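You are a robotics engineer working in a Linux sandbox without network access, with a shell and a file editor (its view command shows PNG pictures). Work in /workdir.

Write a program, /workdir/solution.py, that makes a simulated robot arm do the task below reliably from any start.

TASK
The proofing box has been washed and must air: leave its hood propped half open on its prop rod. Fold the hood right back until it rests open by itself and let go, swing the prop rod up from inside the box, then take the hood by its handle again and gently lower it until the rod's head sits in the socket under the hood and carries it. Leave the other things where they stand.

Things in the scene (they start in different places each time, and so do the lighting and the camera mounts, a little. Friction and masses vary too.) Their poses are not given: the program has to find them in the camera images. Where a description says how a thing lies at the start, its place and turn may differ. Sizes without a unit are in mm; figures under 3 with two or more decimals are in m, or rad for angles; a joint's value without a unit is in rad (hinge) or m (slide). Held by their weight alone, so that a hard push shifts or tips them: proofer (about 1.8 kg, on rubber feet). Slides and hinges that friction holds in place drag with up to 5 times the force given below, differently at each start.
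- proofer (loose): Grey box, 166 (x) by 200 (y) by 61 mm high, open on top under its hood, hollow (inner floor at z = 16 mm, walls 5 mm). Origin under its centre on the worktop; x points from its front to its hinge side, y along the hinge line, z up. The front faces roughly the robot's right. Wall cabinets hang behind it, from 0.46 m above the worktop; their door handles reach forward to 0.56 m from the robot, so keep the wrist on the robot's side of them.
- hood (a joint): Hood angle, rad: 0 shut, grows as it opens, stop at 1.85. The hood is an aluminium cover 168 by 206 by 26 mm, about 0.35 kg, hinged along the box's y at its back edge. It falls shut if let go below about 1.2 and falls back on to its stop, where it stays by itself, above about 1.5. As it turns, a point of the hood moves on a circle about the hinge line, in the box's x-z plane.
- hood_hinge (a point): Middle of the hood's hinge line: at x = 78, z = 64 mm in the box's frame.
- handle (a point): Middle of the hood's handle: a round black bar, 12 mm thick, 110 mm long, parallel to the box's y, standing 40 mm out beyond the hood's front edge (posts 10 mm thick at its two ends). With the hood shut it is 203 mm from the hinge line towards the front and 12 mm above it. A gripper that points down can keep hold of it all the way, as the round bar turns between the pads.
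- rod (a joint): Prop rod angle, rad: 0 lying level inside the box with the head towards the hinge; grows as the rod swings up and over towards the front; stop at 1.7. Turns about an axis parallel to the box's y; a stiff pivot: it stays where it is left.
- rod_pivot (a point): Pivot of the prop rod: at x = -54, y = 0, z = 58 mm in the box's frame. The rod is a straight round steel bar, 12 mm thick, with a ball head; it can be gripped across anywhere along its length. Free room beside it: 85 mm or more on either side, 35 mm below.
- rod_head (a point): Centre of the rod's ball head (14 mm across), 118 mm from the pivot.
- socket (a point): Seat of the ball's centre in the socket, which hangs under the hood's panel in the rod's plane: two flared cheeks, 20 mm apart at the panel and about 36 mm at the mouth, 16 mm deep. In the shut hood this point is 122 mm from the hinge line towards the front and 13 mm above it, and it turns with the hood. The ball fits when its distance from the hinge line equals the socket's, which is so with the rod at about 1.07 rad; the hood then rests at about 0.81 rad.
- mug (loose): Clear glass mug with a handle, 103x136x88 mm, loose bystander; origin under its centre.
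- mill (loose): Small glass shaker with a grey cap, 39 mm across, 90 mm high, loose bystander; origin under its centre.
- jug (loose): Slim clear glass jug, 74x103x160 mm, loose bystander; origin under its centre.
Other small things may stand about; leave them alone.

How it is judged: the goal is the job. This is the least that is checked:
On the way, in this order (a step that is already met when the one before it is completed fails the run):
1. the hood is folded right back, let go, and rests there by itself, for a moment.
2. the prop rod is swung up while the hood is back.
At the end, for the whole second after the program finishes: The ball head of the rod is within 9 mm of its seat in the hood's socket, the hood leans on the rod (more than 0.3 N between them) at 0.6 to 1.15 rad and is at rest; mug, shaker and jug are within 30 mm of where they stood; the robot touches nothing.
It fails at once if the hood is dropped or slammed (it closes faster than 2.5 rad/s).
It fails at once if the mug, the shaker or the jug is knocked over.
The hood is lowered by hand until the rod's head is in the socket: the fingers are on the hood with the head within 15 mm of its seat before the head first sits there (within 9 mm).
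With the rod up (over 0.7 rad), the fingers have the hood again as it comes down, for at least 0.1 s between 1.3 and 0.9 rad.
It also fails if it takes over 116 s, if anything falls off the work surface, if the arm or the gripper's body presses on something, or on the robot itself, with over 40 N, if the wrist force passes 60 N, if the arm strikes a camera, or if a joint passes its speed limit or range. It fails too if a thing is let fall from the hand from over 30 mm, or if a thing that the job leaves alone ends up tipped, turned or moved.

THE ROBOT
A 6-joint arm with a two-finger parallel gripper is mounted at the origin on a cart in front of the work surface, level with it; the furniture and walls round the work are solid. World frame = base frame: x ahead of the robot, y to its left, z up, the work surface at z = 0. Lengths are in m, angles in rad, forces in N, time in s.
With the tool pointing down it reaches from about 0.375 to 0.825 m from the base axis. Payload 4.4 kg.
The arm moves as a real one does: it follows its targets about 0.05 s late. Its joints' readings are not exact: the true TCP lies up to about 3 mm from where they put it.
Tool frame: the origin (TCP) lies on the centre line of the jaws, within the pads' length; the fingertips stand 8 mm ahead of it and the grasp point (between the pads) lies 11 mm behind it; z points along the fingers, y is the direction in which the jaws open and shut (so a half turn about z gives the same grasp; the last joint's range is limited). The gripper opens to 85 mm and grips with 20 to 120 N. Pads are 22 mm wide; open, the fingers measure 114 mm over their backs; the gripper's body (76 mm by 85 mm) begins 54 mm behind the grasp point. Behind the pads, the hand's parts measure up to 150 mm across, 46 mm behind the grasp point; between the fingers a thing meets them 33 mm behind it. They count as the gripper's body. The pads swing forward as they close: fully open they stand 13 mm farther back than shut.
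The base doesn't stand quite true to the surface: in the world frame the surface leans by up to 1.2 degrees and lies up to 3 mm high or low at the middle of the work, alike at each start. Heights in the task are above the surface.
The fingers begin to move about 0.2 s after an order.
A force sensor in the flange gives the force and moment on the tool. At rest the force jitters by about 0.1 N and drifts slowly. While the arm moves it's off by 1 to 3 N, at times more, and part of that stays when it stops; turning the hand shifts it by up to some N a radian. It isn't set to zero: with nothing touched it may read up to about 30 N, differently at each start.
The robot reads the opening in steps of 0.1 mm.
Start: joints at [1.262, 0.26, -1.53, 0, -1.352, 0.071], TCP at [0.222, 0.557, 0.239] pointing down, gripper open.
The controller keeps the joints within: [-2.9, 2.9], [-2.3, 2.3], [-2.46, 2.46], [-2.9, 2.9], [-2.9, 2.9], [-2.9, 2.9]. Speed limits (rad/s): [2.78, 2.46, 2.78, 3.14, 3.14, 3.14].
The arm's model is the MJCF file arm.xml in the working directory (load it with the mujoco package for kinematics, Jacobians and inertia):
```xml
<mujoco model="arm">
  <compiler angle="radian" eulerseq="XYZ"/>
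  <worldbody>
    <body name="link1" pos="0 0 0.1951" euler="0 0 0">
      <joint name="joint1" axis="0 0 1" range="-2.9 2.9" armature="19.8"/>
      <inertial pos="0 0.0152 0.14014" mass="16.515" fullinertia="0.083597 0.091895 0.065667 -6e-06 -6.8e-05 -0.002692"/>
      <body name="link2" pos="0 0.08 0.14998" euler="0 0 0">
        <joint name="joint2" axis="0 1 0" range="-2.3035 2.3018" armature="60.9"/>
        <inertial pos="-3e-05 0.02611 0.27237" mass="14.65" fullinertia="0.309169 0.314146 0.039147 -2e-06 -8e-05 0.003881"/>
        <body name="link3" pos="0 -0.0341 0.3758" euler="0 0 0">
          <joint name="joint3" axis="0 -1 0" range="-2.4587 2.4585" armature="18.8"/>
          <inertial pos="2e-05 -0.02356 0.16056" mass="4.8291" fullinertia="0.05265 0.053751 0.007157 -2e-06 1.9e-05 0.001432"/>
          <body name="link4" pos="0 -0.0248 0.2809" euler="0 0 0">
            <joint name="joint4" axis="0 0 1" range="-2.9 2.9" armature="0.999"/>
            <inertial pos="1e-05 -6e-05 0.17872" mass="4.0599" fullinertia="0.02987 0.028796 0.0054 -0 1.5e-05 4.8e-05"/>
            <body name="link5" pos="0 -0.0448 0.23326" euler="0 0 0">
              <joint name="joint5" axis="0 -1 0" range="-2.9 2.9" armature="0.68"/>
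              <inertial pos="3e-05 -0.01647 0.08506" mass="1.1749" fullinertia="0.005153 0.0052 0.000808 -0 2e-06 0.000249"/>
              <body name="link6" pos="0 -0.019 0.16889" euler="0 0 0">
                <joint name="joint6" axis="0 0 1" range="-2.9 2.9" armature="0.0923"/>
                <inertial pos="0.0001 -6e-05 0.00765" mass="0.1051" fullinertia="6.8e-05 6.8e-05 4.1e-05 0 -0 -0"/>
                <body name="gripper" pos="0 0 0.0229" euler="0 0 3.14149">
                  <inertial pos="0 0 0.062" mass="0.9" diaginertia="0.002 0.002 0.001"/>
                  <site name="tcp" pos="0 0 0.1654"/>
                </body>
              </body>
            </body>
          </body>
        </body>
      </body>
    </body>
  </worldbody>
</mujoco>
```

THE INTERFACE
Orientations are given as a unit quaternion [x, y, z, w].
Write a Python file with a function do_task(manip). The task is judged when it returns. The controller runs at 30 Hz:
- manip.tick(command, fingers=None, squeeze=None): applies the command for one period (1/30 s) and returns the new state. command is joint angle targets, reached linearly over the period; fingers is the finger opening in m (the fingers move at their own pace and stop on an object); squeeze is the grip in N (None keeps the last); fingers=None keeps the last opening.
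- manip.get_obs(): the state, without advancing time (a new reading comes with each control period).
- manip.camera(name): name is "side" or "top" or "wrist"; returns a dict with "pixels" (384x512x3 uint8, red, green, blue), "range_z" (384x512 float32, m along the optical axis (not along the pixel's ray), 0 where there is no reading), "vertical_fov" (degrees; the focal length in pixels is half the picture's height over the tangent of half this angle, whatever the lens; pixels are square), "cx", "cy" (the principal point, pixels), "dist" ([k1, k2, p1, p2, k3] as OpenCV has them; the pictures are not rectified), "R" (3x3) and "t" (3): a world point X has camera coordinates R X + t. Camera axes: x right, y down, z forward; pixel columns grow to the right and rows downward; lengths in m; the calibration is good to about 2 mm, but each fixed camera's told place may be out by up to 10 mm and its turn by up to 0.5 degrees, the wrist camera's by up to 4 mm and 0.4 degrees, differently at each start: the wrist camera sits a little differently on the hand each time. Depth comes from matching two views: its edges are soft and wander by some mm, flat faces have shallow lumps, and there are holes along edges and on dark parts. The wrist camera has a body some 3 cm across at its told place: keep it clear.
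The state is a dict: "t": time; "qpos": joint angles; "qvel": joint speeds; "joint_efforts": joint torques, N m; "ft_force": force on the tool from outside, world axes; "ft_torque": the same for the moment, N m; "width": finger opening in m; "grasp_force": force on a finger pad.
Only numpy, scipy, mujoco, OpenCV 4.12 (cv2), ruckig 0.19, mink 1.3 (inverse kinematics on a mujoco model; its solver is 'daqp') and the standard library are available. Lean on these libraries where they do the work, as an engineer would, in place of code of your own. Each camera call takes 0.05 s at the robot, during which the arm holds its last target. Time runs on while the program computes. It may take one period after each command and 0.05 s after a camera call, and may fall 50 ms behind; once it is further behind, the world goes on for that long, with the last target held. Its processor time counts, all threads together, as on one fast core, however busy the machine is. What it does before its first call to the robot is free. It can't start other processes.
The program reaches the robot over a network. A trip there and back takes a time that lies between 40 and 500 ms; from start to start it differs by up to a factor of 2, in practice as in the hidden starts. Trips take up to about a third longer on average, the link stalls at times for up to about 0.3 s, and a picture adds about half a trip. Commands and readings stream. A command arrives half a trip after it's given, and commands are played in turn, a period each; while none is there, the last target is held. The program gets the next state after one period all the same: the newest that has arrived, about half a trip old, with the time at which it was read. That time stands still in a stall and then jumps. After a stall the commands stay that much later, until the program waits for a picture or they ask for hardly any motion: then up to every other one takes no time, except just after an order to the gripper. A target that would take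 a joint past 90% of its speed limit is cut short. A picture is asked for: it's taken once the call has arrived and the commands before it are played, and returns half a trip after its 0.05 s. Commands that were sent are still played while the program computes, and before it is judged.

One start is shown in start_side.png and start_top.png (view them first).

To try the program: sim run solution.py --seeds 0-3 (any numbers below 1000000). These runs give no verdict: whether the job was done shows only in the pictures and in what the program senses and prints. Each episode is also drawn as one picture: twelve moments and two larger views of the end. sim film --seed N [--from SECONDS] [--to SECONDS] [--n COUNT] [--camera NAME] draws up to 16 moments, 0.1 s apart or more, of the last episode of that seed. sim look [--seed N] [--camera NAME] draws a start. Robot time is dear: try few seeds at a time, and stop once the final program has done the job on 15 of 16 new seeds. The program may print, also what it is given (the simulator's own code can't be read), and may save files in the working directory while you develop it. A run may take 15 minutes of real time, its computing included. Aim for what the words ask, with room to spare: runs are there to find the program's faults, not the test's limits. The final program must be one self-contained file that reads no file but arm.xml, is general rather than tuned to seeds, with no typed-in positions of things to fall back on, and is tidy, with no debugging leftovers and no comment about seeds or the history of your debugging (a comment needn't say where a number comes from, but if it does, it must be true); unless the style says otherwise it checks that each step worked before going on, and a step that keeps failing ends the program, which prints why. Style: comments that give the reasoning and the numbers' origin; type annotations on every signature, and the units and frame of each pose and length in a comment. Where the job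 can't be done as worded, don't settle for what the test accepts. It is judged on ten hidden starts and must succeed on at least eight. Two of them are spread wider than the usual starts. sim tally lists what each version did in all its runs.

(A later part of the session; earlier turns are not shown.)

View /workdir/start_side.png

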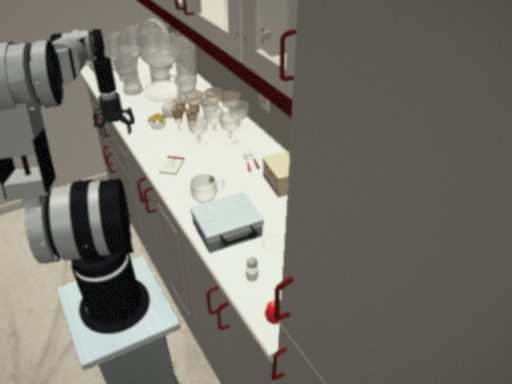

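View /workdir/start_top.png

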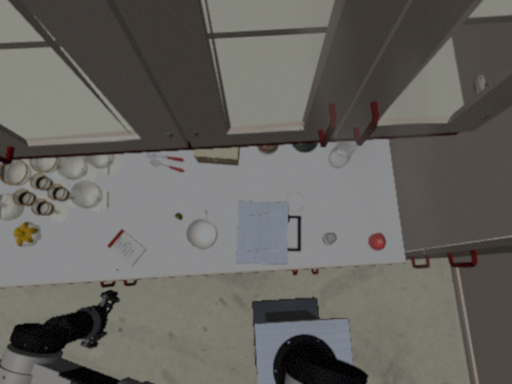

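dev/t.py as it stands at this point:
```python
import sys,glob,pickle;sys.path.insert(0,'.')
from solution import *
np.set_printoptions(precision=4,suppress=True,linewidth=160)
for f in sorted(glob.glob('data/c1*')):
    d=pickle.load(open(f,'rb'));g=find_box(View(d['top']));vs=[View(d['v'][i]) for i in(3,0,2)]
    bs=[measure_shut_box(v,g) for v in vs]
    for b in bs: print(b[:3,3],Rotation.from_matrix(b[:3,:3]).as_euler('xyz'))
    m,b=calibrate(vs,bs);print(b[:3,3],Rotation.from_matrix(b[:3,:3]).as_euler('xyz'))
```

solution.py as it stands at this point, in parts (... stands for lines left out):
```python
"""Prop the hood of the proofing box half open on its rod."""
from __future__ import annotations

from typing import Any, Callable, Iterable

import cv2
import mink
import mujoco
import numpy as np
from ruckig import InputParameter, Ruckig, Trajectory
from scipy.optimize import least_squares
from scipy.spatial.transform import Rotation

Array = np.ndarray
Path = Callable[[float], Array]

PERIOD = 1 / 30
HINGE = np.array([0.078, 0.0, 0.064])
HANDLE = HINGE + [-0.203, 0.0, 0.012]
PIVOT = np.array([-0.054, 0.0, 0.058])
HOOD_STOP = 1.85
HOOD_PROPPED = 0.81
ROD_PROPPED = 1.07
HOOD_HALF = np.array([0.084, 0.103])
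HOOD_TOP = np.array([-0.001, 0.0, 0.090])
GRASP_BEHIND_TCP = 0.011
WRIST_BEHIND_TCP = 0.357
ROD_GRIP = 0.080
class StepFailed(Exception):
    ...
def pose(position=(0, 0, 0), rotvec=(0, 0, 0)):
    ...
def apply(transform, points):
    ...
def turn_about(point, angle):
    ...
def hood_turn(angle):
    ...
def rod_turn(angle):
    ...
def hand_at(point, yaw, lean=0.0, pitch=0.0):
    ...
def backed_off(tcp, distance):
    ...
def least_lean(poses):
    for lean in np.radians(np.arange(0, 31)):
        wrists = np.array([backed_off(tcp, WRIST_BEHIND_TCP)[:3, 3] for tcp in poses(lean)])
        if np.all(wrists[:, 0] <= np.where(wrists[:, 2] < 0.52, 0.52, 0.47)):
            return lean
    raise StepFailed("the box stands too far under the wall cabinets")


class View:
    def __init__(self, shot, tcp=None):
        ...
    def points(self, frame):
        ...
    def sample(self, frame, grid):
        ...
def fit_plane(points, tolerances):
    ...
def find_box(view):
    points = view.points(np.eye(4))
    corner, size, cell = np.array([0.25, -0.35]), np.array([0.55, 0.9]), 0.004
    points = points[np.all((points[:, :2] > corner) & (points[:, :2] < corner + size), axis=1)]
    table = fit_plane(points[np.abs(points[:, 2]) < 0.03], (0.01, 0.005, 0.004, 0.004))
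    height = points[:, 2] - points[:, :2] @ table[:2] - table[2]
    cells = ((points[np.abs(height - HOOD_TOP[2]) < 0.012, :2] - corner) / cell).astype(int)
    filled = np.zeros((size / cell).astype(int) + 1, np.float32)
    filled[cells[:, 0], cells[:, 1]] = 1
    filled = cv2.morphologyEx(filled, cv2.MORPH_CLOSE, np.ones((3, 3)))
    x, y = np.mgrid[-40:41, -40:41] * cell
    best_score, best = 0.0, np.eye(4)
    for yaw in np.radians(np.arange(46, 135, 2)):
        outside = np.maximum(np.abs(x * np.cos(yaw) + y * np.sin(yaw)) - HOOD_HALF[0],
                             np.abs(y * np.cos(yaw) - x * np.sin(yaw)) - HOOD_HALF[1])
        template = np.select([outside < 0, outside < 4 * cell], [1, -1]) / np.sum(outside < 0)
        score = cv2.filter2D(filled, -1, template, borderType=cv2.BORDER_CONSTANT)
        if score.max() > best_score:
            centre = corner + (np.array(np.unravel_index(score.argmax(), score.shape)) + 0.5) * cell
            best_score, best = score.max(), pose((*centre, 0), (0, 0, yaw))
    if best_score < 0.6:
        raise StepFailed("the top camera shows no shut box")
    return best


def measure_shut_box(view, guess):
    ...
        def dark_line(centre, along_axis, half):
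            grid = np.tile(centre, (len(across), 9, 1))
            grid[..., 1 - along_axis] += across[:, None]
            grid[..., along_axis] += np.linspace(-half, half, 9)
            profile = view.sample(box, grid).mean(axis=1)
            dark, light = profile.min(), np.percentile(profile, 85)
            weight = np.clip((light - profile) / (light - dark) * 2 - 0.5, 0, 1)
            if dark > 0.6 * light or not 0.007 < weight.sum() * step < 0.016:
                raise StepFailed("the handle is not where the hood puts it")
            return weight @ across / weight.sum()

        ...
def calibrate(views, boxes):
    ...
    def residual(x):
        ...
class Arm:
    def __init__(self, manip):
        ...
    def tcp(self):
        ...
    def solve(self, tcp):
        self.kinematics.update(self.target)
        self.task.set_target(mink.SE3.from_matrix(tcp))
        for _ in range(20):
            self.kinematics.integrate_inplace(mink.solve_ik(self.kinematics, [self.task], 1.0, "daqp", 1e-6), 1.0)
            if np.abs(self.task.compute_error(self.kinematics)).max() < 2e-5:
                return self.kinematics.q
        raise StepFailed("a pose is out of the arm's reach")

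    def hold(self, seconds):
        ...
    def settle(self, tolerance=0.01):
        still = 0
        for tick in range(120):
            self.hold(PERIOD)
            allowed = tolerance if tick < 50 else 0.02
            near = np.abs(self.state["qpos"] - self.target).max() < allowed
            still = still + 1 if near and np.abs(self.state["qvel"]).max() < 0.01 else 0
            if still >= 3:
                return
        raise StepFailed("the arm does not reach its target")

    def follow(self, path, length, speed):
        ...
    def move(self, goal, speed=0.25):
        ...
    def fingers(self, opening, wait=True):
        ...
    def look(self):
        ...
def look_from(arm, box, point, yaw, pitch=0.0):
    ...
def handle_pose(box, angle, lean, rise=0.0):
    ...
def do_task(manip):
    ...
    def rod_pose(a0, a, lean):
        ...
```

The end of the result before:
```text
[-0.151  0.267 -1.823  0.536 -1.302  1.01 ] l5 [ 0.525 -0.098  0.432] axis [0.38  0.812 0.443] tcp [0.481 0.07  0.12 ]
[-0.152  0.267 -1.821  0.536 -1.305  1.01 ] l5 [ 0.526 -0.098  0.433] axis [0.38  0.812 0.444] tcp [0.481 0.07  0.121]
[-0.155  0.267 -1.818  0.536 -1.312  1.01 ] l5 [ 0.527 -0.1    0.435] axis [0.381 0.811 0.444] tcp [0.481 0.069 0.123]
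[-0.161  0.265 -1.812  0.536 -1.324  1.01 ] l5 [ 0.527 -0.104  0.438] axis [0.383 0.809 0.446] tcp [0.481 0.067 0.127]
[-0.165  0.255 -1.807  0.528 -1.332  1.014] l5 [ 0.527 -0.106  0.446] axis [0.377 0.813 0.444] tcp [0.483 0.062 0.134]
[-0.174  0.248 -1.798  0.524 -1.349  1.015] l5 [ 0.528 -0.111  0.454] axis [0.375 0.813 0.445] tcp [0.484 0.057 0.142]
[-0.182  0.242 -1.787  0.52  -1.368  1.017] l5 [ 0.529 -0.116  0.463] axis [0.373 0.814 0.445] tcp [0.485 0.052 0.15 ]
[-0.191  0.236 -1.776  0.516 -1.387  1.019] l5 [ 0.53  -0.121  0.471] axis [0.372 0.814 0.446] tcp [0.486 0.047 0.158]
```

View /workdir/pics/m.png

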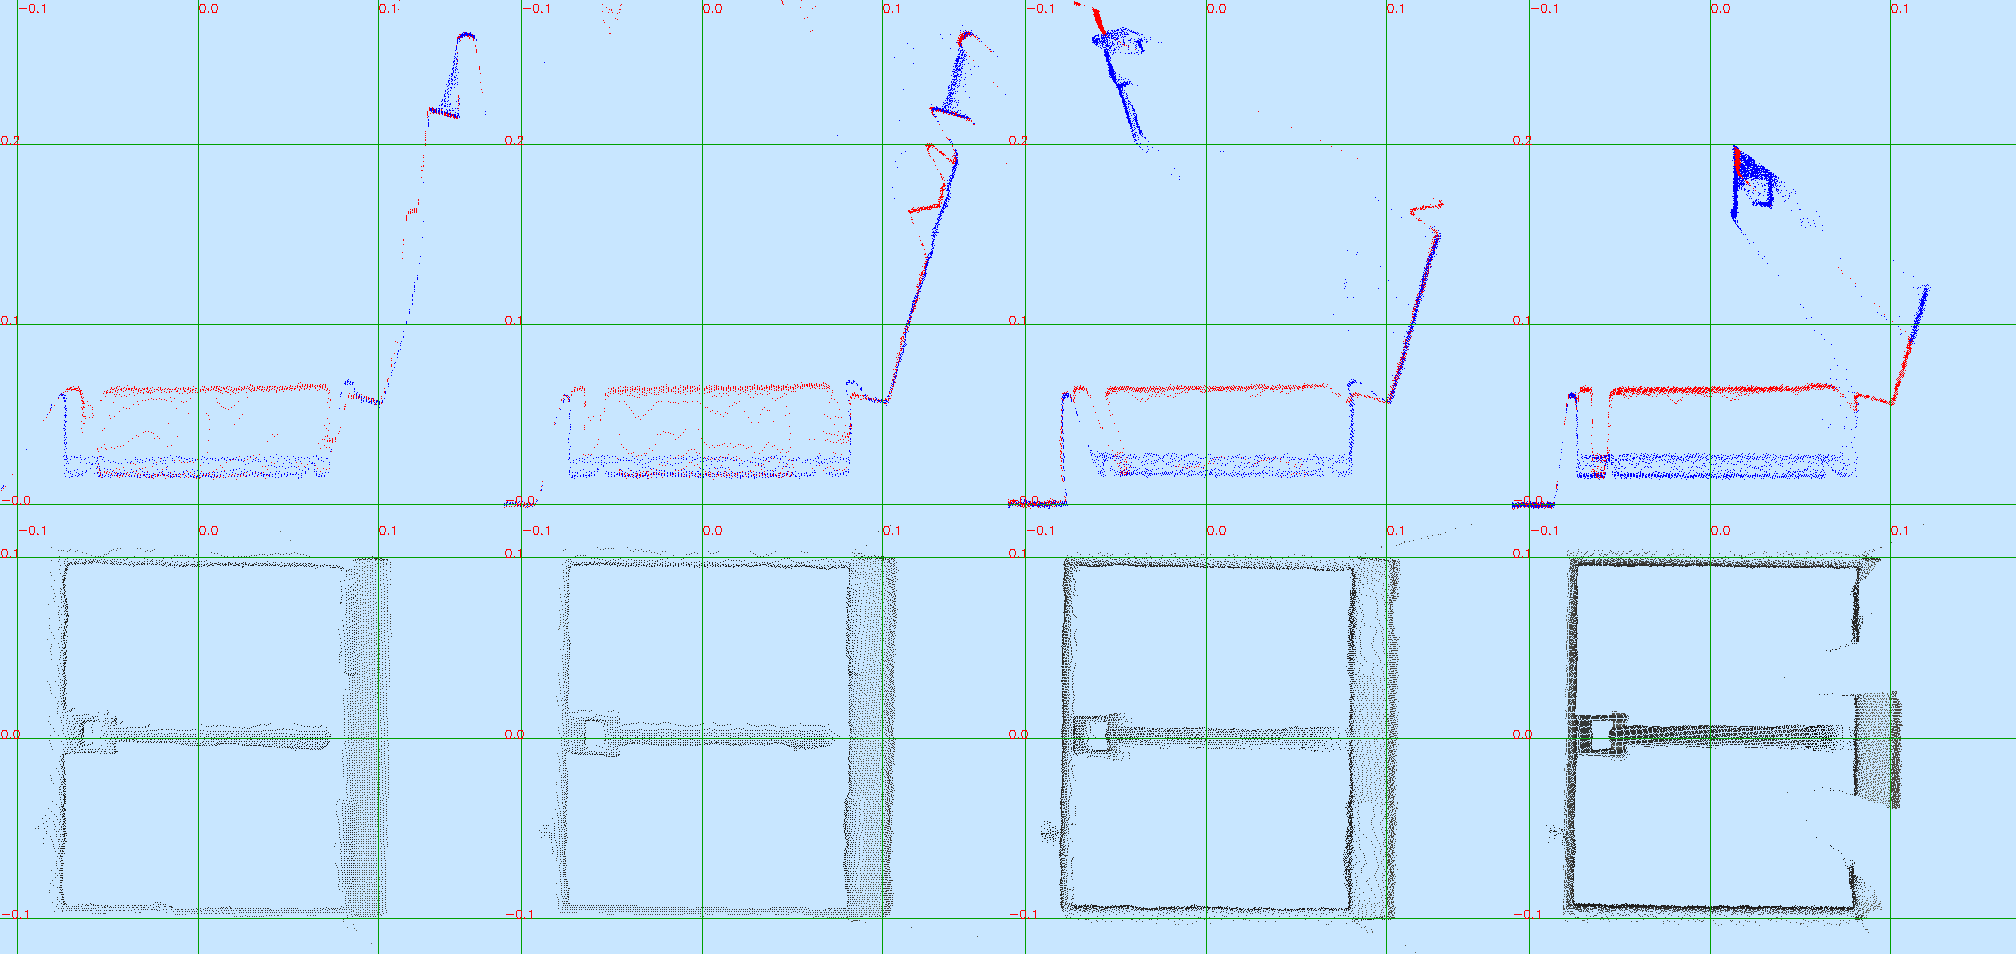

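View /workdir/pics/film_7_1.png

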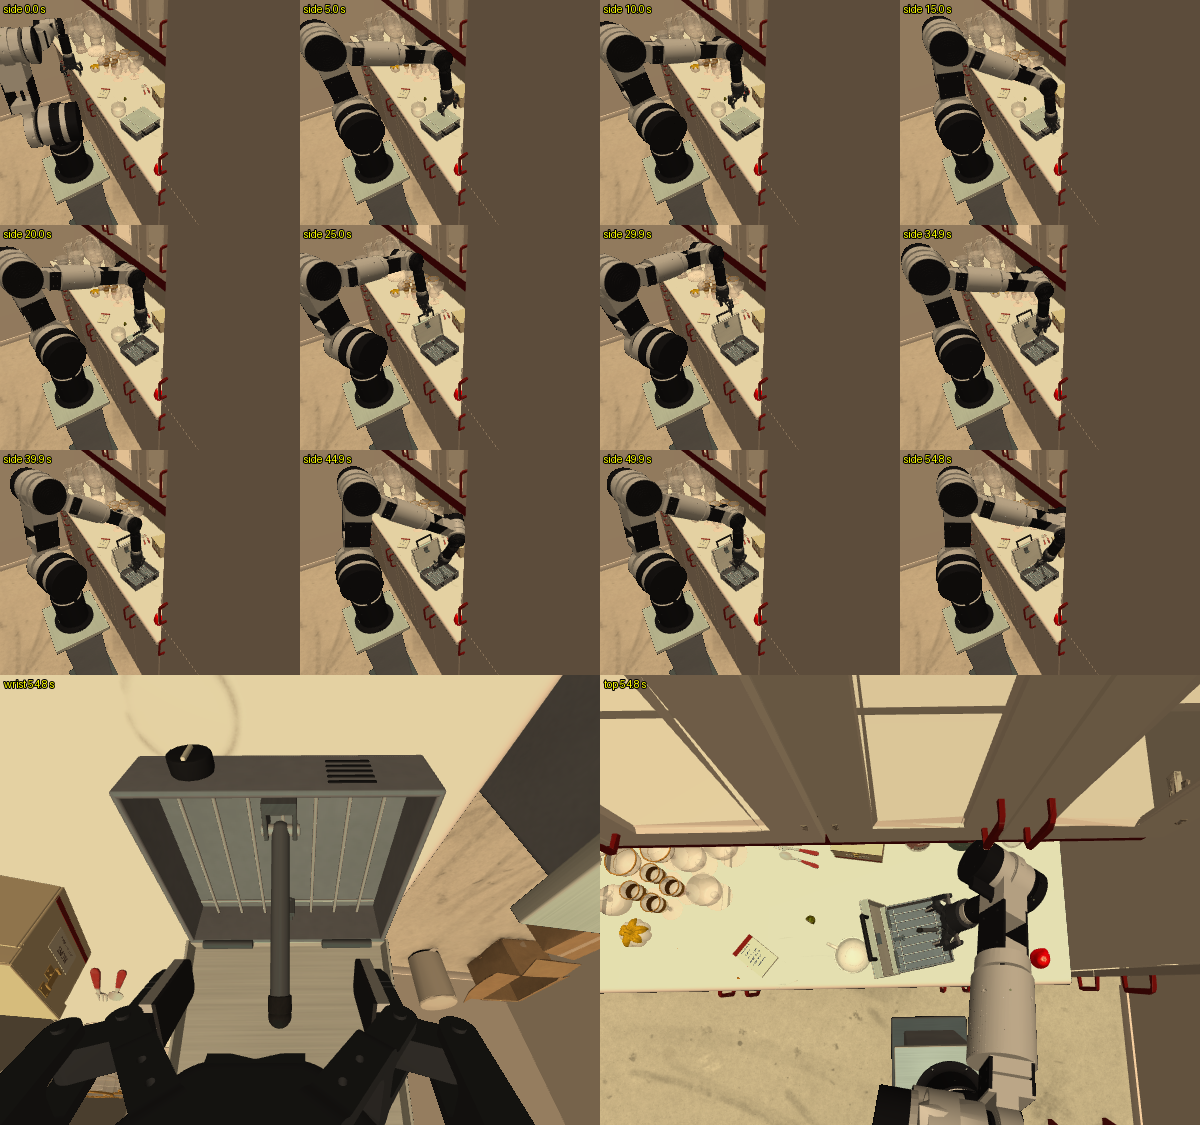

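```bash
cd /workdir; cat > solution.py <<'E'
"""Prop the hood of the proofing box half open on its rod.

The top camera finds the box roughly. Three wrist views then fix the box and the wrist camera's
true seat on the hand. The hood is folded back, the rod is swung up and the hood is lowered on
to it; the wrist camera checks each of these steps and follows any shift of the box.

Units: m, rad, s and N throughout. A pose is a 4x4 matrix. Frames:
  world  the robot's base frame.
  box    origin under the box's centre, x towards the hinge, y along it (roughly towards the
         robot), z up. A variable named `box` is this frame's pose in the world.
  tool   origin at the TCP, z along the fingers, y along the jaws' travel; the camera is on the
         +x side. A variable named `tcp` is this frame's pose in the world.
"""
from __future__ import annotations

from typing import Any, Callable, Sequence, TypeVar

import cv2
import mink
import mujoco
import numpy as np
from numpy.typing import ArrayLike
from ruckig import InputParameter, Ruckig, Trajectory
from scipy.optimize import least_squares
from scipy.spatial.transform import Rotation

Array = np.ndarray
Result = TypeVar("Result")

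# The box, from the task's description: m in the box frame with the hood shut, and rad.
HINGE = np.array([0.078, 0.0, 0.064])
HANDLE = HINGE + [-0.203, 0.0, 0.012]
PIVOT = np.array([-0.054, 0.0, 0.058])
HOOD_TOP = np.array([-0.001, 0.0, 0.090])  # middle of the top face, 40 + 84 mm behind the handle
HOOD_HALF = np.array([0.084, 0.103])
BAR_RADIUS = 0.006  # handle and rod alike
HOOD_STOP, HOOD_PROPPED, ROD_PROPPED = 1.85, 0.81, 1.07
# Distance of the hood panel's faces from the hinge line, m: the outer one is the hood's height,
# the inner one was measured with the wrist camera.
OUTER_FACE, INNER_FACE = 0.026, 0.023

# The robot and its surroundings.
PERIOD = 1 / 30
GRASP_BEHIND_TCP = 0.011  # m along the tool's z
# Joint 5's housing as a cylinder along link 5's y axis, m, estimated from the top camera's pictures.
HOUSING_ENDS, HOUSING_RADIUS = (-0.045, 0.13), 0.055
HOUSING_MAX_X = 0.545  # m, world: 15 mm short of the cabinets' door handles
FORCE_LIMIT = 30.0  # N of change within one move: half of what the wrist may bear

# Finger openings, m.
WIDE = 0.085  # clears the camera's view
AROUND = 0.030  # 9 mm each side of a bar, and a finger still fits between handle and hood
LOOSE = 0.018  # cages a bar without clamping it
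SQUEEZE = 20.0  # N: the lightest grip, so that the handle turns easily between the pads
STAND_OFF = 0.055  # m back along the tool's z: the fingertips then clear a bar by 30 mm

# Hand yaws about the box's z, rad.
JAWS_ACROSS_HANDLE = -np.pi / 2  # camera on the far side; the other way is beyond joint 6's range
JAWS_ACROSS_ROD = -np.pi  # camera at the front, away from the open hood

ROD_GRIP = 0.080  # m from the pivot: a long lever that leaves the ball outside the fingers
ROD_STROKE = 0.6  # rad at most per grip: the hand turns with the rod and must clear the hood
ROD_END_PITCH = 0.35  # rad towards the front at a stroke's end: keeps the wrist off the side wall
ROD_TOLERANCE = 0.025  # rad: moves the ball 3 mm, its play between the cheeks at the panel
HOOD_TOLERANCE = 0.035  # rad: 4 mm at the socket


class StepFailed(Exception):
    """A step did not work; the message says why."""


def with_retries(tries: int, step: Callable[..., Result], *args: Any) -> Result:
    """Run a step that is safe to repeat until it works; the last failure is passed on."""
    for _ in range(tries - 1):
        try:
            return step(*args)
        except StepFailed as reason:
            print(f"Trying again: {reason}.")
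    return step(*args)


# ---------------------------------------------------------------- geometry

def pose(position: ArrayLike = (0, 0, 0), rotvec: ArrayLike = (0, 0, 0)) -> Array:
    """Pose from a position (m) and a rotation vector (rad), both in the parent frame."""
    matrix = np.eye(4)
    matrix[:3, :3] = Rotation.from_rotvec(rotvec).as_matrix()
    matrix[:3, 3] = position
    return matrix


def apply(frame: Array, points: Array) -> Array:
    """Carry points (m) from a frame into its parent."""
    return points @ frame[:3, :3].T + frame[:3, 3]


def hood_turn(angle: float) -> Array:
    """Motion, in the box frame, that takes the shut hood to this angle (rad)."""
    return pose(HINGE, (0, angle, 0)) @ pose(-HINGE)


def hand(yaw: float, pitch: float = 0.0) -> Array:
    """Tool pose about a grasp point: pointing down, yawed, then tipped to the front (rad)."""
    return (pose(rotvec=(0, -pitch, 0)) @ pose(rotvec=(0, 0, yaw)) @ pose(rotvec=(np.pi, 0, 0))
            @ pose((0, 0, GRASP_BEHIND_TCP)))


def stand_off(tcp: Array) -> Array:
    """World pose from which a grasp is entered and to which it is left."""
    return tcp @ pose((0, 0, -STAND_OFF))


def handle_frames(box: Array, angles: Array, rises: ArrayLike) -> list[Array]:
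    """World frames, with the box's axes, `rises` (m) above the handle at the hood `angles` (rad)."""
    return [box @ pose(apply(hood_turn(angle), HANDLE) + [0, 0, rise])
            for angle, rise in np.broadcast(angles, rises)]


# ---------------------------------------------------------------- seeing

class View:
    """One picture with its depth. `camera` is the camera's pose in the world."""

    def __init__(self, shot: dict[str, Any], mount: Array = np.eye(4)) -> None:
        """`mount` is the camera's true pose in its told frame."""
        depth = shot["range_z"]
        focal = len(depth) / 2 / np.tan(np.radians(shot["vertical_fov"]) / 2)
        self.matrix = np.array([[focal, 0, shot["cx"]], [0, focal, shot["cy"]], [0, 0, 1]])
        self.dist = np.asarray(shot["dist"], float)
        self.grey = shot["pixels"].mean(axis=2, dtype=np.float32)
        rows, cols = np.nonzero(depth)
        rays = cv2.undistortPoints(np.c_[cols, rows].astype(float)[:, None], self.matrix, self.dist)
        self.cloud = np.c_[rays[:, 0], np.ones(len(rays))] * depth[rows, cols, None]  # m, camera
        told = np.eye(4)
        told[:3, :3], told[:3, 3] = shot["R"], shot["t"]
        self.camera = np.linalg.inv(told) @ mount

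    def points(self, frame: Array) -> Array:
        """The depth readings (m) in a frame whose world pose is given."""
        return apply(np.linalg.inv(frame) @ self.camera, self.cloud)

    def brightness(self, frame: Array, grid: Array) -> Array:
        """Grey values seen at a rows x columns x 3 grid of points (m) in that frame."""
        local = apply(np.linalg.inv(self.camera) @ frame, grid.reshape(-1, 3))
        pixels = cv2.projectPoints(local, np.zeros(3), np.zeros(3), self.matrix, self.dist)[0]
        pixels = pixels.reshape(*grid.shape[:2], 2).astype(np.float32)
        return cv2.remap(self.grey, pixels, None, cv2.INTER_LINEAR)


def fit_plane(points: Array, tolerances: Sequence[float], what: str) -> Array:
    """Fit z = a x + b y + c (m), dropping the points beyond each tolerance (m) in turn."""
    design = np.c_[points[:, :2], np.ones(len(points))]
    keep = np.ones(len(points), bool)
    for tolerance in (*tolerances, np.inf):
        if keep.sum() < 300:
            raise StepFailed(f"the camera does not see {what}")
        plane = np.linalg.lstsq(design[keep], points[keep, 2], rcond=None)[0]
        keep = np.abs(design @ plane - points[:, 2]) < tolerance
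    return plane


def densest(angles: Array, spread: float, what: str) -> float:
    """Median of the fullest cluster of angles that lie within `spread` of its middle (rad)."""
    angles = np.sort(angles)
    counts = np.searchsorted(angles, angles + 2 * spread) - np.arange(len(angles))
    if counts.max(initial=0) < 60:
        raise StepFailed(f"the camera does not see {what}")
    return float(angles[counts.argmax() + counts.max() // 2])


def find_box(view: View) -> Array:
    """Rough box pose from above: the hood-sized patch that stands at the hood's height."""
    corner, size, cell = np.array([0.25, -0.35]), np.array([0.55, 0.9]), 0.004  # m, world: worktop
    points = view.points(np.eye(4))
    points = points[np.all((points[:, :2] > corner) & (points[:, :2] < corner + size), axis=1)]
    table = fit_plane(points[np.abs(points[:, 2]) < 0.03], (0.01, 0.005, 0.004), "the worktop")
    height = points[:, 2] - points[:, :2] @ table[:2] - table[2]
    cells = ((points[np.abs(height - HOOD_TOP[2]) < 0.012, :2] - corner) / cell).astype(int)
    filled = np.zeros((size / cell).astype(int) + 1, np.float32)
    filled[cells[:, 0], cells[:, 1]] = 1
    filled = cv2.morphologyEx(filled, cv2.MORPH_CLOSE, np.ones((3, 3)))

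    x, y = np.mgrid[-40:41, -40:41] * cell
    best_score, best = 0.0, np.eye(4)
    for yaw in np.radians(np.arange(46, 135, 2)):  # the front faces roughly the robot's right
        outside = np.maximum(np.abs(x * np.cos(yaw) + y * np.sin(yaw)) - HOOD_HALF[0],
                             np.abs(y * np.cos(yaw) - x * np.sin(yaw)) - HOOD_HALF[1])
        # A filled rectangle with an empty border scores 1.
        template = np.select([outside < 0, outside < 4 * cell], [1, -1]) / np.sum(outside < 0)
        score = cv2.filter2D(filled, -1, template, borderType=cv2.BORDER_CONSTANT)
        if score.max() > best_score:
            peak = np.array(np.unravel_index(score.argmax(), score.shape))
            best_score, best = score.max(), pose((*(corner + (peak + 0.5) * cell), 0), (0, 0, yaw))
    if best_score < 0.6:
        raise StepFailed("the top camera shows no shut box")
    return best


def handle_offset(view: View, box: Array, y: float, reach: float) -> float:
    """How far (m, box x, within `reach`) the black bar lies from its expected place at this y (m).

    The bar is taken from the colour picture, because depth has holes on dark parts.
    """
    step = 0.0005  # m: about half a pixel
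    across, along = np.meshgrid(np.arange(-reach, reach, step), np.linspace(-0.004, 0.004, 9))
    grid = HANDLE + np.dstack([across, y + along, np.zeros_like(across)])
    profile = view.brightness(box, grid).mean(axis=0)
    dark, light = profile.min(), np.percentile(profile, 85)
    if dark < 0.7 * light:
        cover = np.clip(2 * (light - profile) / (light - dark) - 0.5, 0, 1)
        if abs(cover.sum() * step - 2 * BAR_RADIUS) < 0.004:
            return float(cover @ across[0] / cover.sum())
    raise StepFailed("the handle is not where the hood puts it")


def measure_shut_box(view: View, guess: Array) -> Array:
    """Box pose from one wrist view: height, tilt and y from the hood, x and yaw from the handle."""
    points = view.points(guess) - HOOD_TOP
    top = points[np.all(np.abs(points) < [*(HOOD_HALF - 0.015), 0.015], axis=1)]
    slope_x, slope_y, rise = fit_plane(top, (0.004, 0.002), "the hood's top")
    box = guess @ pose(HOOD_TOP + [0, 0, rise], (slope_y, -slope_x, 0)) @ pose(-HOOD_TOP)

    stations = np.linspace(-0.03, 0.03, 7)  # m along the bar, clear of its posts
    for reach in (0.025, 0.012):  # the first pass has to cover the top camera's error
        turn, shift = np.polyfit(stations, [handle_offset(view, box, y, reach) for y in stations], 1)
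        box = box @ pose(HANDLE + [shift, 0, 0], (0, 0, -turn)) @ pose(-HANDLE)

    points = view.points(box) - HOOD_TOP
    strip = points[np.all(np.abs(points) < [0.05, HOOD_HALF[1] + 0.025, 0.004], axis=1)]
    sides = np.percentile(strip[:, 1], (0.3, 99.7))
    if abs(np.ptp(sides) - 2 * HOOD_HALF[1]) > 0.008:
        raise StepFailed("the hood's sides are not both in view")
    return box @ pose((0, sides.mean(), 0))


def reconcile(views: Sequence[View], boxes: Sequence[Array]) -> tuple[Array, Array]:
    """The camera's true pose in its told frame, and the box pose, that fit all views best.

    The camera's error turns with the hand and the box does not, which tells the two apart.
    """
    marks = np.array([point + [0, y, 0] for point in (HANDLE, HINGE) for y in (-0.055, 0.055)])
    seen = [apply(np.linalg.inv(view.camera) @ box, marks) for view, box in zip(views, boxes)]

    def unpack(x: Array) -> tuple[Array, Array]:
        return pose(x[:3], x[3:6]), boxes[0] @ pose(x[6:9], x[9:])

    def misses(x: Array) -> Array:  # m, world
        mount, box = unpack(x)
        return np.ravel([apply(view.camera @ mount, local) - apply(box, marks)
                         for view, local in zip(views, seen)])

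    def residual(x: Array) -> Array:
        # The priors, about half the stated 4 mm and 0.4 degrees, hold what yawing cannot reveal.
        return np.r_[misses(x) / 0.0005, x[:3] / 0.002, x[3:6] / 0.004]

    fit = least_squares(residual, np.zeros(12), x_scale=0.001).x
    if np.abs(misses(fit)).max() > 0.003:
        raise StepFailed("the wrist views disagree about the box")
    return unpack(fit)


def measure_hood(view: View, box: Array, face: float) -> tuple[float, Array]:
    """Angle (rad) of the raised hood, and the box pose with x and yaw brought up to date.

    `face` (m) names the side of the panel in view. The panel's slope gives the angle whatever
    the box has done; its offset and skew then show how the box has slid.
    """
    points = view.points(box)
    radius = np.hypot(points[:, 0] - HINGE[0], points[:, 2] - HINGE[2])
    # Keep clear of the rims, the socket, the rod and the fingers.
    keep = (np.abs(radius - 0.095) < 0.055) & (np.abs(np.abs(points[:, 1]) - 0.057) < 0.03)
    points, radius = points[keep], radius[keep]
    angles = (np.arctan2(points[:, 2] - HINGE[2], HINGE[0] - points[:, 0])
              - np.arcsin(face / radius))
    rough = densest(angles[(angles > 0.3) & (angles < 2.1)], 0.04, "the raised hood")
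    local = apply(hood_turn(-rough), points) - HINGE - [0, 0, face]
    local = local[(np.abs(local[:, 2]) < 0.008) & (local[:, 0] < 0)]
    slope, skew, offset = fit_plane(local, (0.003, 0.002, 0.0015), "the hood's panel")
    angle = float(rough - np.arctan(slope))
    slide = pose(HINGE + [offset / np.sin(angle), 0, 0], (0, 0, -skew / np.sin(angle)))
    return angle, box @ slide @ pose(-HINGE)


def measure_rod(view: View, box: Array) -> tuple[float, Array]:
    """Angle (rad) of the rod, seen from the front, and the box pose with y brought up to date."""
    x, y, z = (view.points(box) - PIVOT).T
    radius = np.hypot(x, z)
    keep = (np.abs(radius - 0.08) < 0.028) & (np.abs(y) < 0.02)  # the shaft's outer half
    y, angles = y[keep], np.arctan2(z[keep], x[keep]) - np.arcsin(BAR_RADIUS / radius[keep])
    rough = densest(angles[(angles > -0.15) & (angles < 1.8)], 0.03, "the rod")
    middle = np.median(y[np.abs(angles - rough) < 0.05])
    # Only the crest lies a full radius above the axis; the flanks blur into the background.
    crest = (np.abs(angles - rough) < 0.06) & (np.abs(y - middle) < 0.002)
    return densest(angles[crest], 0.03, "the rod's crest"), box @ pose((0, middle, 0))


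# ---------------------------------------------------------------- moving

class Arm:
    """Smooth, force-guarded motion of the TCP, with the fingers and the wrist camera."""

    def __init__(self, manip: Any) -> None:
        self.kinematics = mink.Configuration(mujoco.MjModel.from_xml_path("arm.xml"))
        self.task = mink.FrameTask("tcp", "site", position_cost=1.0, orientation_cost=0.3)
        self.manip = manip
        self.state = manip.get_obs()
        self.target = np.array(self.state["qpos"])  # the last joint command, rad
        self.opening = WIDE  # the last finger command, m
        self.mount = np.eye(4)  # the wrist camera's true pose in its told frame

    def tcp(self) -> Array:
        """The commanded world pose of the TCP."""
        self.kinematics.update(self.target)
        return self.kinematics.get_transform_frame_to_world("tcp", "site").as_matrix()

    def solve(self, tcp: Array) -> Array:
        """Joint angles (rad) near the present ones for a world pose; the model is left there."""
        self.kinematics.update(self.target)
        self.task.set_target(mink.SE3.from_matrix(tcp))
        for _ in range(40):
            step = mink.solve_ik(self.kinematics, [self.task], 1.0, "daqp", 1e-6)
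            # Steps of 0.3 rad at most keep a distant goal on the same branch.
            self.kinematics.integrate_inplace(step, 0.3 / max(np.abs(step).max(), 0.3))
            if np.abs(self.task.compute_error(self.kinematics)).max() < 2e-5:
                return self.kinematics.q
        raise StepFailed("a pose is out of the arm's reach")

    def housing_front(self, tcp: Array) -> float:
        """Largest world x (m) of the wrist's housing with the TCP at this world pose."""
        self.solve(tcp)
        link = self.kinematics.get_transform_frame_to_world("link5", "body").as_matrix()
        ends = link[0, 3] + link[0, 1] * np.array(HOUSING_ENDS)
        return float(ends.max() + HOUSING_RADIUS * np.sqrt(1 - link[0, 1] ** 2))

    def plan(self, frames: Sequence[Array], grasp: Array) -> list[Array]:
        """World TCP poses that keep the tool at `grasp` in each of these world frames.

        The hand leans towards the robot, about the frames' x, as far as the cabinets demand.
        """
        for lean in np.radians(np.arange(0, 31, 2)):
            path = [frame @ pose(rotvec=(-lean, 0, 0)) @ grasp for frame in frames]
            probes = [stand_off(path[0]), stand_off(path[-1]), *path[::8]]
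            if all(self.housing_front(tcp) < HOUSING_MAX_X for tcp in probes):
                return path
        raise StepFailed("the box stands too far under the wall cabinets")

    def hold(self, seconds: float = PERIOD) -> None:
        """Send the present joint target for this long."""
        for _ in range(round(seconds / PERIOD)):
            self.state = self.manip.tick(self.target)

    def settle(self, tolerance: float = 0.012) -> None:
        """Wait until the late readings show the arm at rest within `tolerance` (rad) of its target.

        Joint friction leaves up to about 0.01 rad, which the servo works off only when nothing
        is touched; so after 2 s anything under 0.02 rad will do.
        """
        still = 0
        for tick in range(round(4 / PERIOD)):
            self.hold()
            allowed = tolerance if tick * PERIOD < 2 else 0.02
            near = np.abs(self.state["qpos"] - self.target).max() < allowed
            still = still + 1 if near and np.abs(self.state["qvel"]).max() < 0.01 else 0
            if still == 3:
                return
        raise StepFailed("the arm does not reach its target")

    def follow(self, path: Sequence[Array], speed: float) -> None:
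        """Move from the present pose through these world TCP poses at up to `speed` (m/s)."""
        poses = [self.tcp(), *path]
        shifts = [b[:3, 3] - a[:3, 3] for a, b in zip(poses, path)]
        turns = [Rotation.from_matrix(a[:3, :3].T @ b[:3, :3]).as_rotvec() for a, b in zip(poses, path)]
        # A radian counts as 0.17 m: at 0.25 m/s the wrist then turns at half its speed limit.
        lengths = np.maximum(np.linalg.norm(shifts, axis=1), 0.17 * np.linalg.norm(turns, axis=1))
        marks = np.r_[0, np.cumsum(lengths + 1e-6)]
        limits, profile = InputParameter(1), Trajectory(1)
        limits.target_position = [marks[-1]]
        limits.max_velocity = [speed]
        limits.max_acceleration, limits.max_jerk = [2.5 * speed], [12 * speed]
        Ruckig(1).calculate(limits, profile)

        start_force = self.state["ft_force"]
        for time in np.linspace(0, profile.duration, int(profile.duration / PERIOD) + 2)[1:]:
            progress = np.interp(profile.at_time(time)[0][0], marks, np.arange(len(marks)))
            leg = min(int(progress), len(path) - 1)
            part = progress - leg
            self.target = self.solve(pose(part * shifts[leg]) @ poses[leg] @ pose(rotvec=part * turns[leg]))
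            self.hold()
            if np.linalg.norm(self.state["ft_force"] - start_force) > FORCE_LIMIT:
                raise StepFailed("the hand met too much resistance")

    def move(self, tcp: Array, speed: float = 0.25) -> None:
        """Move straight to a world pose at up to `speed` (m/s)."""
        self.follow([tcp], speed)

    def order_fingers(self, opening: float) -> None:
        """Start the fingers towards an opening (m); takes one period."""
        self.opening = opening
        self.state = self.manip.tick(self.target, fingers=opening, squeeze=SQUEEZE)

    def ease_fingers(self, opening: float, speed: float) -> None:
        """Lead the fingers to an opening (m) at `speed` (m/s), slower than their own pace."""
        ticks = int(abs(opening - self.opening) / speed / PERIOD) + 2
        for width in np.linspace(self.opening, opening, ticks)[1:]:
            self.order_fingers(width)

    def open_fingers(self, opening: float, speed: float = 0.2) -> None:
        """Bring the fingers to an opening (m) at up to `speed` (m/s) and wait until they are there."""
        self.ease_fingers(opening, speed)
        for _ in range(round(3 / PERIOD)):
            if abs(self.state["width"] - opening) < 0.002:
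                return
            self.hold()
        raise StepFailed("the fingers do not reach their opening")

    def holds_bar(self) -> bool:
        """Whether the pads are pressing on something as thick as the handle or the rod."""
        return (abs(self.state["width"] - 2 * BAR_RADIUS) < 0.003
                and self.state["grasp_force"] > SQUEEZE / 2)

    def grip(self, path: Sequence[Array], what: str) -> None:
        """Close on a bar at the first of these world poses, ready to carry it along the rest.

        A joint that reverses loses up to 0.01 rad (3 mm) to friction, enough to shove the box.
        So each joint comes up to the grasp in the direction in which it is about to go on.
        """
        start = self.solve(path[0])
        heading = np.sign(self.solve(path[len(path) // 4]) - start)
        self.move(path[0], 0.08)
        for goal in (start - 0.004 * heading, start):
            self.target = goal
            self.settle(0.0015)
        self.ease_fingers(0.008, 0.04)
        self.order_fingers(0.0)
        for _ in range(round(2 / PERIOD)):
            self.hold()
            if self.holds_bar():
                self.opening = self.state["width"]
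                return
        self.open_fingers(AROUND)
        self.move(stand_off(path[0]), 0.1)
        raise StepFailed(f"the fingers missed {what}")

    def carry(self, path: Sequence[Array], speed: float, what: str) -> None:
        """Take a gripped bar through these world poses at `speed` (m/s); check it is still held."""
        self.follow(path, speed)
        self.settle()
        if not self.holds_bar():
            raise StepFailed(f"the fingers lost {what}")

    def look(self) -> View:
        """A wrist view, taken at rest."""
        self.settle()
        return View(self.manip.camera("wrist"), self.mount)

    def look_from(self, frame: Array, grasp: Array) -> View:
        """A wrist view, fingers wide, with the tool at `grasp` in this world frame."""
        self.move(self.plan([frame], grasp)[0])
        self.open_fingers(WIDE)
        return self.look()


# ---------------------------------------------------------------- the job

def sight_box(manip: Any) -> Array:
    """Rough box pose from a new picture of the top camera."""
    return find_box(View(manip.camera("top")))


def survey(arm: Arm, guess: Array) -> Array:
    """Box pose from three wrist views a quarter turn apart; also calibrates the wrist camera."""
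    # Grasp point (m, box frame) and yaw of views that show hood and handle above the fingers.
    stations = [((-0.11, 0, 0.22), 0.0), ((-0.04, 0.02, 0.22), -np.pi / 2), ((-0.02, 0, 0.22), -np.pi)]
    views = [arm.look_from(guess @ pose(point), hand(yaw)) for point, yaw in stations]
    arm.mount, box = reconcile(views, [measure_shut_box(view, guess) for view in views])
    return box


def inspect(arm: Arm, box: Array) -> tuple[float, Array]:
    """Look into the open box, hands off, and check that the hood rests on its stop.

    Returns the rod's angle (rad) and the box pose as it is now.
    """
    # From here (m, box frame) the fingertips are 25 mm or more above the raised rod.
    view = arm.look_from(box @ pose((-0.03, 0, 0.21)), hand(JAWS_ACROSS_ROD, 0.3))
    hood, box = measure_hood(view, box, INNER_FACE)
    if abs(hood - HOOD_STOP) > 2 * HOOD_TOLERANCE:
        raise StepFailed(f"the hood stands at {hood:.2f} rad, not on its stop")
    rod, box = measure_rod(view, box)
    print(f"Hood back at {hood:.3f} rad, rod at {rod:.3f} rad.")
    return rod, box


def take_handle(arm: Arm, path: Sequence[Array]) -> None:
    """Grip the handle at the first of these world poses, coming from above."""
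    arm.order_fingers(AROUND)
    arm.move(stand_off(path[0]))
    with_retries(2, arm.grip, path, "the handle")


def leave_handle(arm: Arm) -> None:
    """Open round the handle and withdraw."""
    arm.open_fingers(AROUND, 0.03)
    arm.move(stand_off(arm.tcp()), 0.1)


def fold_back(arm: Arm, box: Array, start: float) -> None:
    """Take the hood from the angle `start` (rad) back to its stop and let go.

    While it is clamped the handle rolls down the front pad, a radius per radian, so the hand
    starts 4 mm deep and rises by nearly as much as the bar rolls. Near the upright a clamped
    handle would turn any error in height into a large force; there the fingers only cage it.
    """
    loosen_at = 1.05  # rad: steep enough for the front pad alone to push the hood without jamming
    angles = np.linspace(start, HOOD_STOP, 38)
    rises = -0.004 + 0.9 * BAR_RADIUS * (np.minimum(angles, loosen_at) - start)
    path = arm.plan(handle_frames(box, angles, rises), hand(JAWS_ACROSS_HANDLE))
    clamped = np.sum(angles <= loosen_at)
    take_handle(arm, path[:clamped])
    arm.carry(path[:clamped], 0.045, "the handle")
    arm.open_fingers(LOOSE, 0.02)
    arm.follow(path[clamped:], 0.06)
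    arm.settle()
    leave_handle(arm)


def swing_rod(arm: Arm, box: Array, start: float) -> None:
    """Swing the rod from the angle `start` (rad) to where its ball fits the socket.

    The hand turns with the rod, so that nothing twists between the pads, and takes a new grip
    for each stroke.
    """
    strokes = int(np.ceil(abs(ROD_PROPPED - start) / ROD_STROKE))
    stops = np.linspace(start, ROD_PROPPED, strokes + 1)
    arm.order_fingers(AROUND)
    for begin, end in zip(stops, stops[1:]):
        frames = [box @ pose(PIVOT, (0, -angle, 0)) @ pose((ROD_GRIP, 0, 0))
                  for angle in np.linspace(begin, end, 17)]
        path = arm.plan(frames, hand(JAWS_ACROSS_ROD, ROD_END_PITCH - end))
        if begin == start:
            arm.move(stand_off(path[0]))
        with_retries(2, arm.grip, path, "the rod")
        arm.carry(path, 0.03, "the rod")
        arm.open_fingers(AROUND, 0.06)
    arm.move(stand_off(arm.tcp()), 0.1)


def raise_rod(arm: Arm, box: Array) -> Array:
    """Swing the rod until the camera sees it at its angle. Returns the box pose as it is then."""
    rod, box = with_retries(2, inspect, arm, box)
    swings = 0
    while abs(rod - ROD_PROPPED) > ROD_TOLERANCE:
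        if swings == 3:
            raise StepFailed(f"the rod stays at {rod:.2f} rad instead of {ROD_PROPPED}")
        swing_rod(arm, box, rod)
        swings += 1
        rod, box = with_retries(2, inspect, arm, box)
    return box


def hood_angle(arm: Arm, box: Array) -> float:
    """Angle (rad) of the half-open hood, seen from the hand at or above its handle."""
    return measure_hood(arm.look(), box, OUTER_FACE)[0]


def lower_hood(arm: Arm, box: Array) -> float:
    """Lower the hood on to the rod. Returns its angle (rad), with the handle still caged.

    The handle is clamped until the ball is 4 mm from its seat. Then the fingers ease open as the
    hand goes on, so the hood rides the front pad down under its own weight and is never pressed
    on to the rod. If the rod did not take it, the pad would still hold it, at about 0.75 rad.
    """
    # Starting 3 mm in front of the handle draws the hood off its stop rather than into it.
    angles = np.r_[np.linspace(HOOD_STOP - 0.015, HOOD_PROPPED + 0.035, 24), HOOD_PROPPED - 0.01]
    *path, seated = arm.plan(handle_frames(box, angles, 0.0), hand(JAWS_ACROSS_HANDLE))
    take_handle(arm, path)
    arm.carry(path, 0.045, "the handle")
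    ticks = round(2 / PERIOD)
    for joints, opening in zip(np.linspace(arm.target, arm.solve(seated), ticks),
                               np.linspace(arm.opening, AROUND - 0.003, ticks)):
        arm.target = joints
        arm.order_fingers(opening)
    arm.hold(0.3)  # the fingers follow 0.2 s late
    return with_retries(2, hood_angle, arm, box)


def prop_hood(manip: Any) -> None:
    """The whole job; raises StepFailed if a step cannot be made to work."""
    arm = Arm(manip)
    box = with_retries(2, survey, arm, with_retries(3, sight_box, manip))
    hood = 0.0
    for _ in range(2):
        fold_back(arm, box, hood)
        box = raise_rod(arm, box)
        hood = lower_hood(arm, box)
        if abs(hood - HOOD_PROPPED) < HOOD_TOLERANCE:
            break
        print(f"The hood came down to {hood:.2f} rad, which is not its seat on the rod.")
    else:
        raise StepFailed("the rod does not carry the hood, so the hand keeps hold of it")

    leave_handle(arm)
    hood = with_retries(2, hood_angle, arm, box)
    if abs(hood - HOOD_PROPPED) > HOOD_TOLERANCE:
        raise StepFailed(f"the hood moved to {hood:.2f} rad when it was let go")
    print(f"Done: the hood rests on the rod at {hood:.3f} rad.")


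def do_task(manip: Any) -> None:
    """Entry point: do the job, or print why it stopped."""
    try:
        prop_hood(manip)
    except StepFailed as reason:
        print(f"Stopped: {reason}.")
E
python - <<'E'
s=open('/workdir/solution.py').read()
# split so that the recovery can fold back without leaving the handle
s=s.replace('''def take_handle(arm: Arm, path: Sequence[Array]) -> None:
    """Grip the handle at the first of these world poses, coming from above."""
    arm.order_fingers(AROUND)
    arm.move(stand_off(path[0]))
    with_retries(2, arm.grip, path, "the handle")
''','''def take_handle(arm: Arm, path: Sequence[Array]) -> None:
    """Grip the handle at the first of these world poses, coming from above."""
    arm.order_fingers(AROUND)
    arm.move(stand_off(path[0]))
    with_retries(2, arm.grip, path, "the handle")
''')
s=s.replace('''    take_handle(arm, path[:clamped])
    arm.carry(path[:clamped], 0.045, "the handle")
''','''    if start == 0:
        take_handle(arm, path[:clamped])
    else:  # the hood hangs in the caging fingers, which must not leave it
        arm.clamp("the handle")
    arm.carry(path[:clamped], 0.045, "the handle")
''')
a=s.index("    def grip(self");b=s.index("    def carry(")
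s=s[:a]+'''    def clamp(self, what: str) -> None:
        """Close gently on the bar between the fingers and check that it is there."""
        self.ease_fingers(0.008, 0.04)
        self.order_fingers(0.0)
        for _ in range(round(2 / PERIOD)):
            self.hold()
            if self.holds_bar():
                self.opening = self.state["width"]
                return
        raise StepFailed(f"the fingers missed {what}")

    def grip(self, path: Sequence[Array], what: str) -> None:
        """Close on a bar at the first of these world poses, ready to carry it along the rest.

        A joint that reverses loses up to 0.01 rad (3 mm) to friction, enough to shove the box.
        So each joint comes up to the grasp in the direction in which it is about to go on.
        """
        start = self.solve(path[0])
        heading = np.sign(self.solve(path[len(path) // 4]) - start)
        self.open_fingers(AROUND)
        self.move(path[0], 0.08)
        for goal in (start - 0.004 * heading, start):
            self.target = goal
            self.settle(0.0015)
        self.clamp(what)

'''+s[b:]
open('/workdir/solution.py','w').write(s)
E
cat > dev/wrap.txt <<'E'


import pickle as _pk
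_real = do_task
class _Spy:
    def __init__(s, m): s.m=m; s.log=[]; s.v=[]; s.marks=[]; s.o=None
    def get_obs(s): s.o=s.m.get_obs(); return s.o
    def tick(s, q, **k):
        s.o=s.m.tick(q, **k); s.log.append((np.array(q), k, s.o)); return s.o
    def camera(s, n):
        c=s.m.camera(n); s.v.append(dict(c, name=n, i=len(s.log))); return c
    def mark(s, *a): s.marks.append((len(s.log),)+a)
def do_task(manip):
    s=_Spy(manip); G=globals(); B=[]
    def spy(n, show):
        f=G[n]
        def g(*a):
            r=f(*a); show(r); return r
        G[n]=g
    def rec(r): B.append(r[1]); s.mark('box', r[1], r[0]); print('box', r[1][:3,3].round(3), 'yaw %.0f'%np.degrees(np.arctan2(r[1][1,0],r[1][0,0])), 'mount', (r[0][:3,3]*1e3).round(1))
    def rel(r):
        T=np.linalg.inv(B[0])@r[1]; print('   t %.1f angle %.3f shift'%(s.o['t'],r[0]), (T[:2,3]*1e3).round(1), 'deg %.1f'%np.degrees(T[1,0]))
    spy('reconcile', rec); spy('measure_rod', rel); spy('measure_hood', lambda r: r[0]<1.5 and rel(r))
    for n in ('clamp','carry'):
        def mk(f,n):
            def g(self,*a): s.mark(n); f(self,*a); s.mark(n+' end')
            return g
        setattr(Arm,n,mk(getattr(Arm,n),n))
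    try: _real(s)
    finally:
        c=s.v[0]['t']; f='data/r_%.4f_%.4f.pkl'%(c[0],c[1]); print('saved',f,'t',s.o['t'])
        _pk.dump(dict(log=s.log,v=s.v,marks=s.marks),open(f,'wb'))
E
cat > dev/t.py <<'E'
import sys,glob,pickle,time;sys.path.insert(0,'.')
from solution import *
np.set_printoptions(precision=4,suppress=True,linewidth=160)
for f in sorted(glob.glob('data/c1*')):
    t=time.time();d=pickle.load(open(f,'rb'));g=find_box(View(d['top']));vs=[View(d['v'][i]) for i in(3,0,2)]
    bs=[measure_shut_box(v,g) for v in vs]
    m,b=reconcile(vs,bs);print(b[:3,3],Rotation.from_matrix(b[:3,:3]).as_euler('xyz'),m[:3,3],time.time()-t)
d=pickle.load(open('data/r_0.1579_0.5689.pkl','rb'));box=d['marks'][0][2];mount=d['marks'][0][3]
for c in d['v'][6:]:
    v=View(c,mount);h,b=measure_hood(v,box,INNER_FACE);r,b=measure_rod(v,b);T=np.linalg.inv(box)@b;print(h,r,T[:3,3],T[1,0])
    P=v.points(b);k=(abs(P[:,2]-.043)<.008)
    for nm,sel,ax in(('back',(abs(P[:,0]-.078)<.008)&(abs(abs(P[:,1])-.05)<.03),0),('front',(abs(P[:,0]+.08)<.008)&(abs(abs(P[:,1])-.05)<.02),0),('+y',(abs(P[:,1]-.095)<.008)&(abs(P[:,0])<.05),1),('-y',(abs(P[:,1]+.095)<.008)&(abs(P[:,0])<.05),1)):
        print('  ',nm,np.median(P[k&sel,ax]).round(4),(k&sel).sum())
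E
python dev/t.py
```

```text
[ 0.4547 -0.0216  0.0003] [ 0.0063 -0.017   1.4295] [-0.0014 -0.0024 -0.0008] 1.362363338470459
[0.4791 0.0824 0.0016] [ 0.0014 -0.0165  1.7682] [ 0.0025 -0.0018 -0.0006] 1.2406539916992188
1.8537840971209922 0.009418429760612024 [ 0.0021  0.     -0.    ] -0.01100489776426568
   back 0.0795 227
   front -0.0772 164
   +y 0.0958 306
   -y -0.0942 93
1.849511894865181 0.010765794387726874 [ 0.0019  0.0009 -0.    ] -0.011095981490794764
   back 0.0789 786
   front -0.0821 512
   +y 0.0941 356
   -y -0.0954 474
1.0153278011417033 0.0014075321287576187 [-0.01    0.0012 -0.    ] 0.00857821427093704
   back 0.0764 43
   front -0.0773 599
   +y 0.0947 974
   -y -0.0949 1260
```

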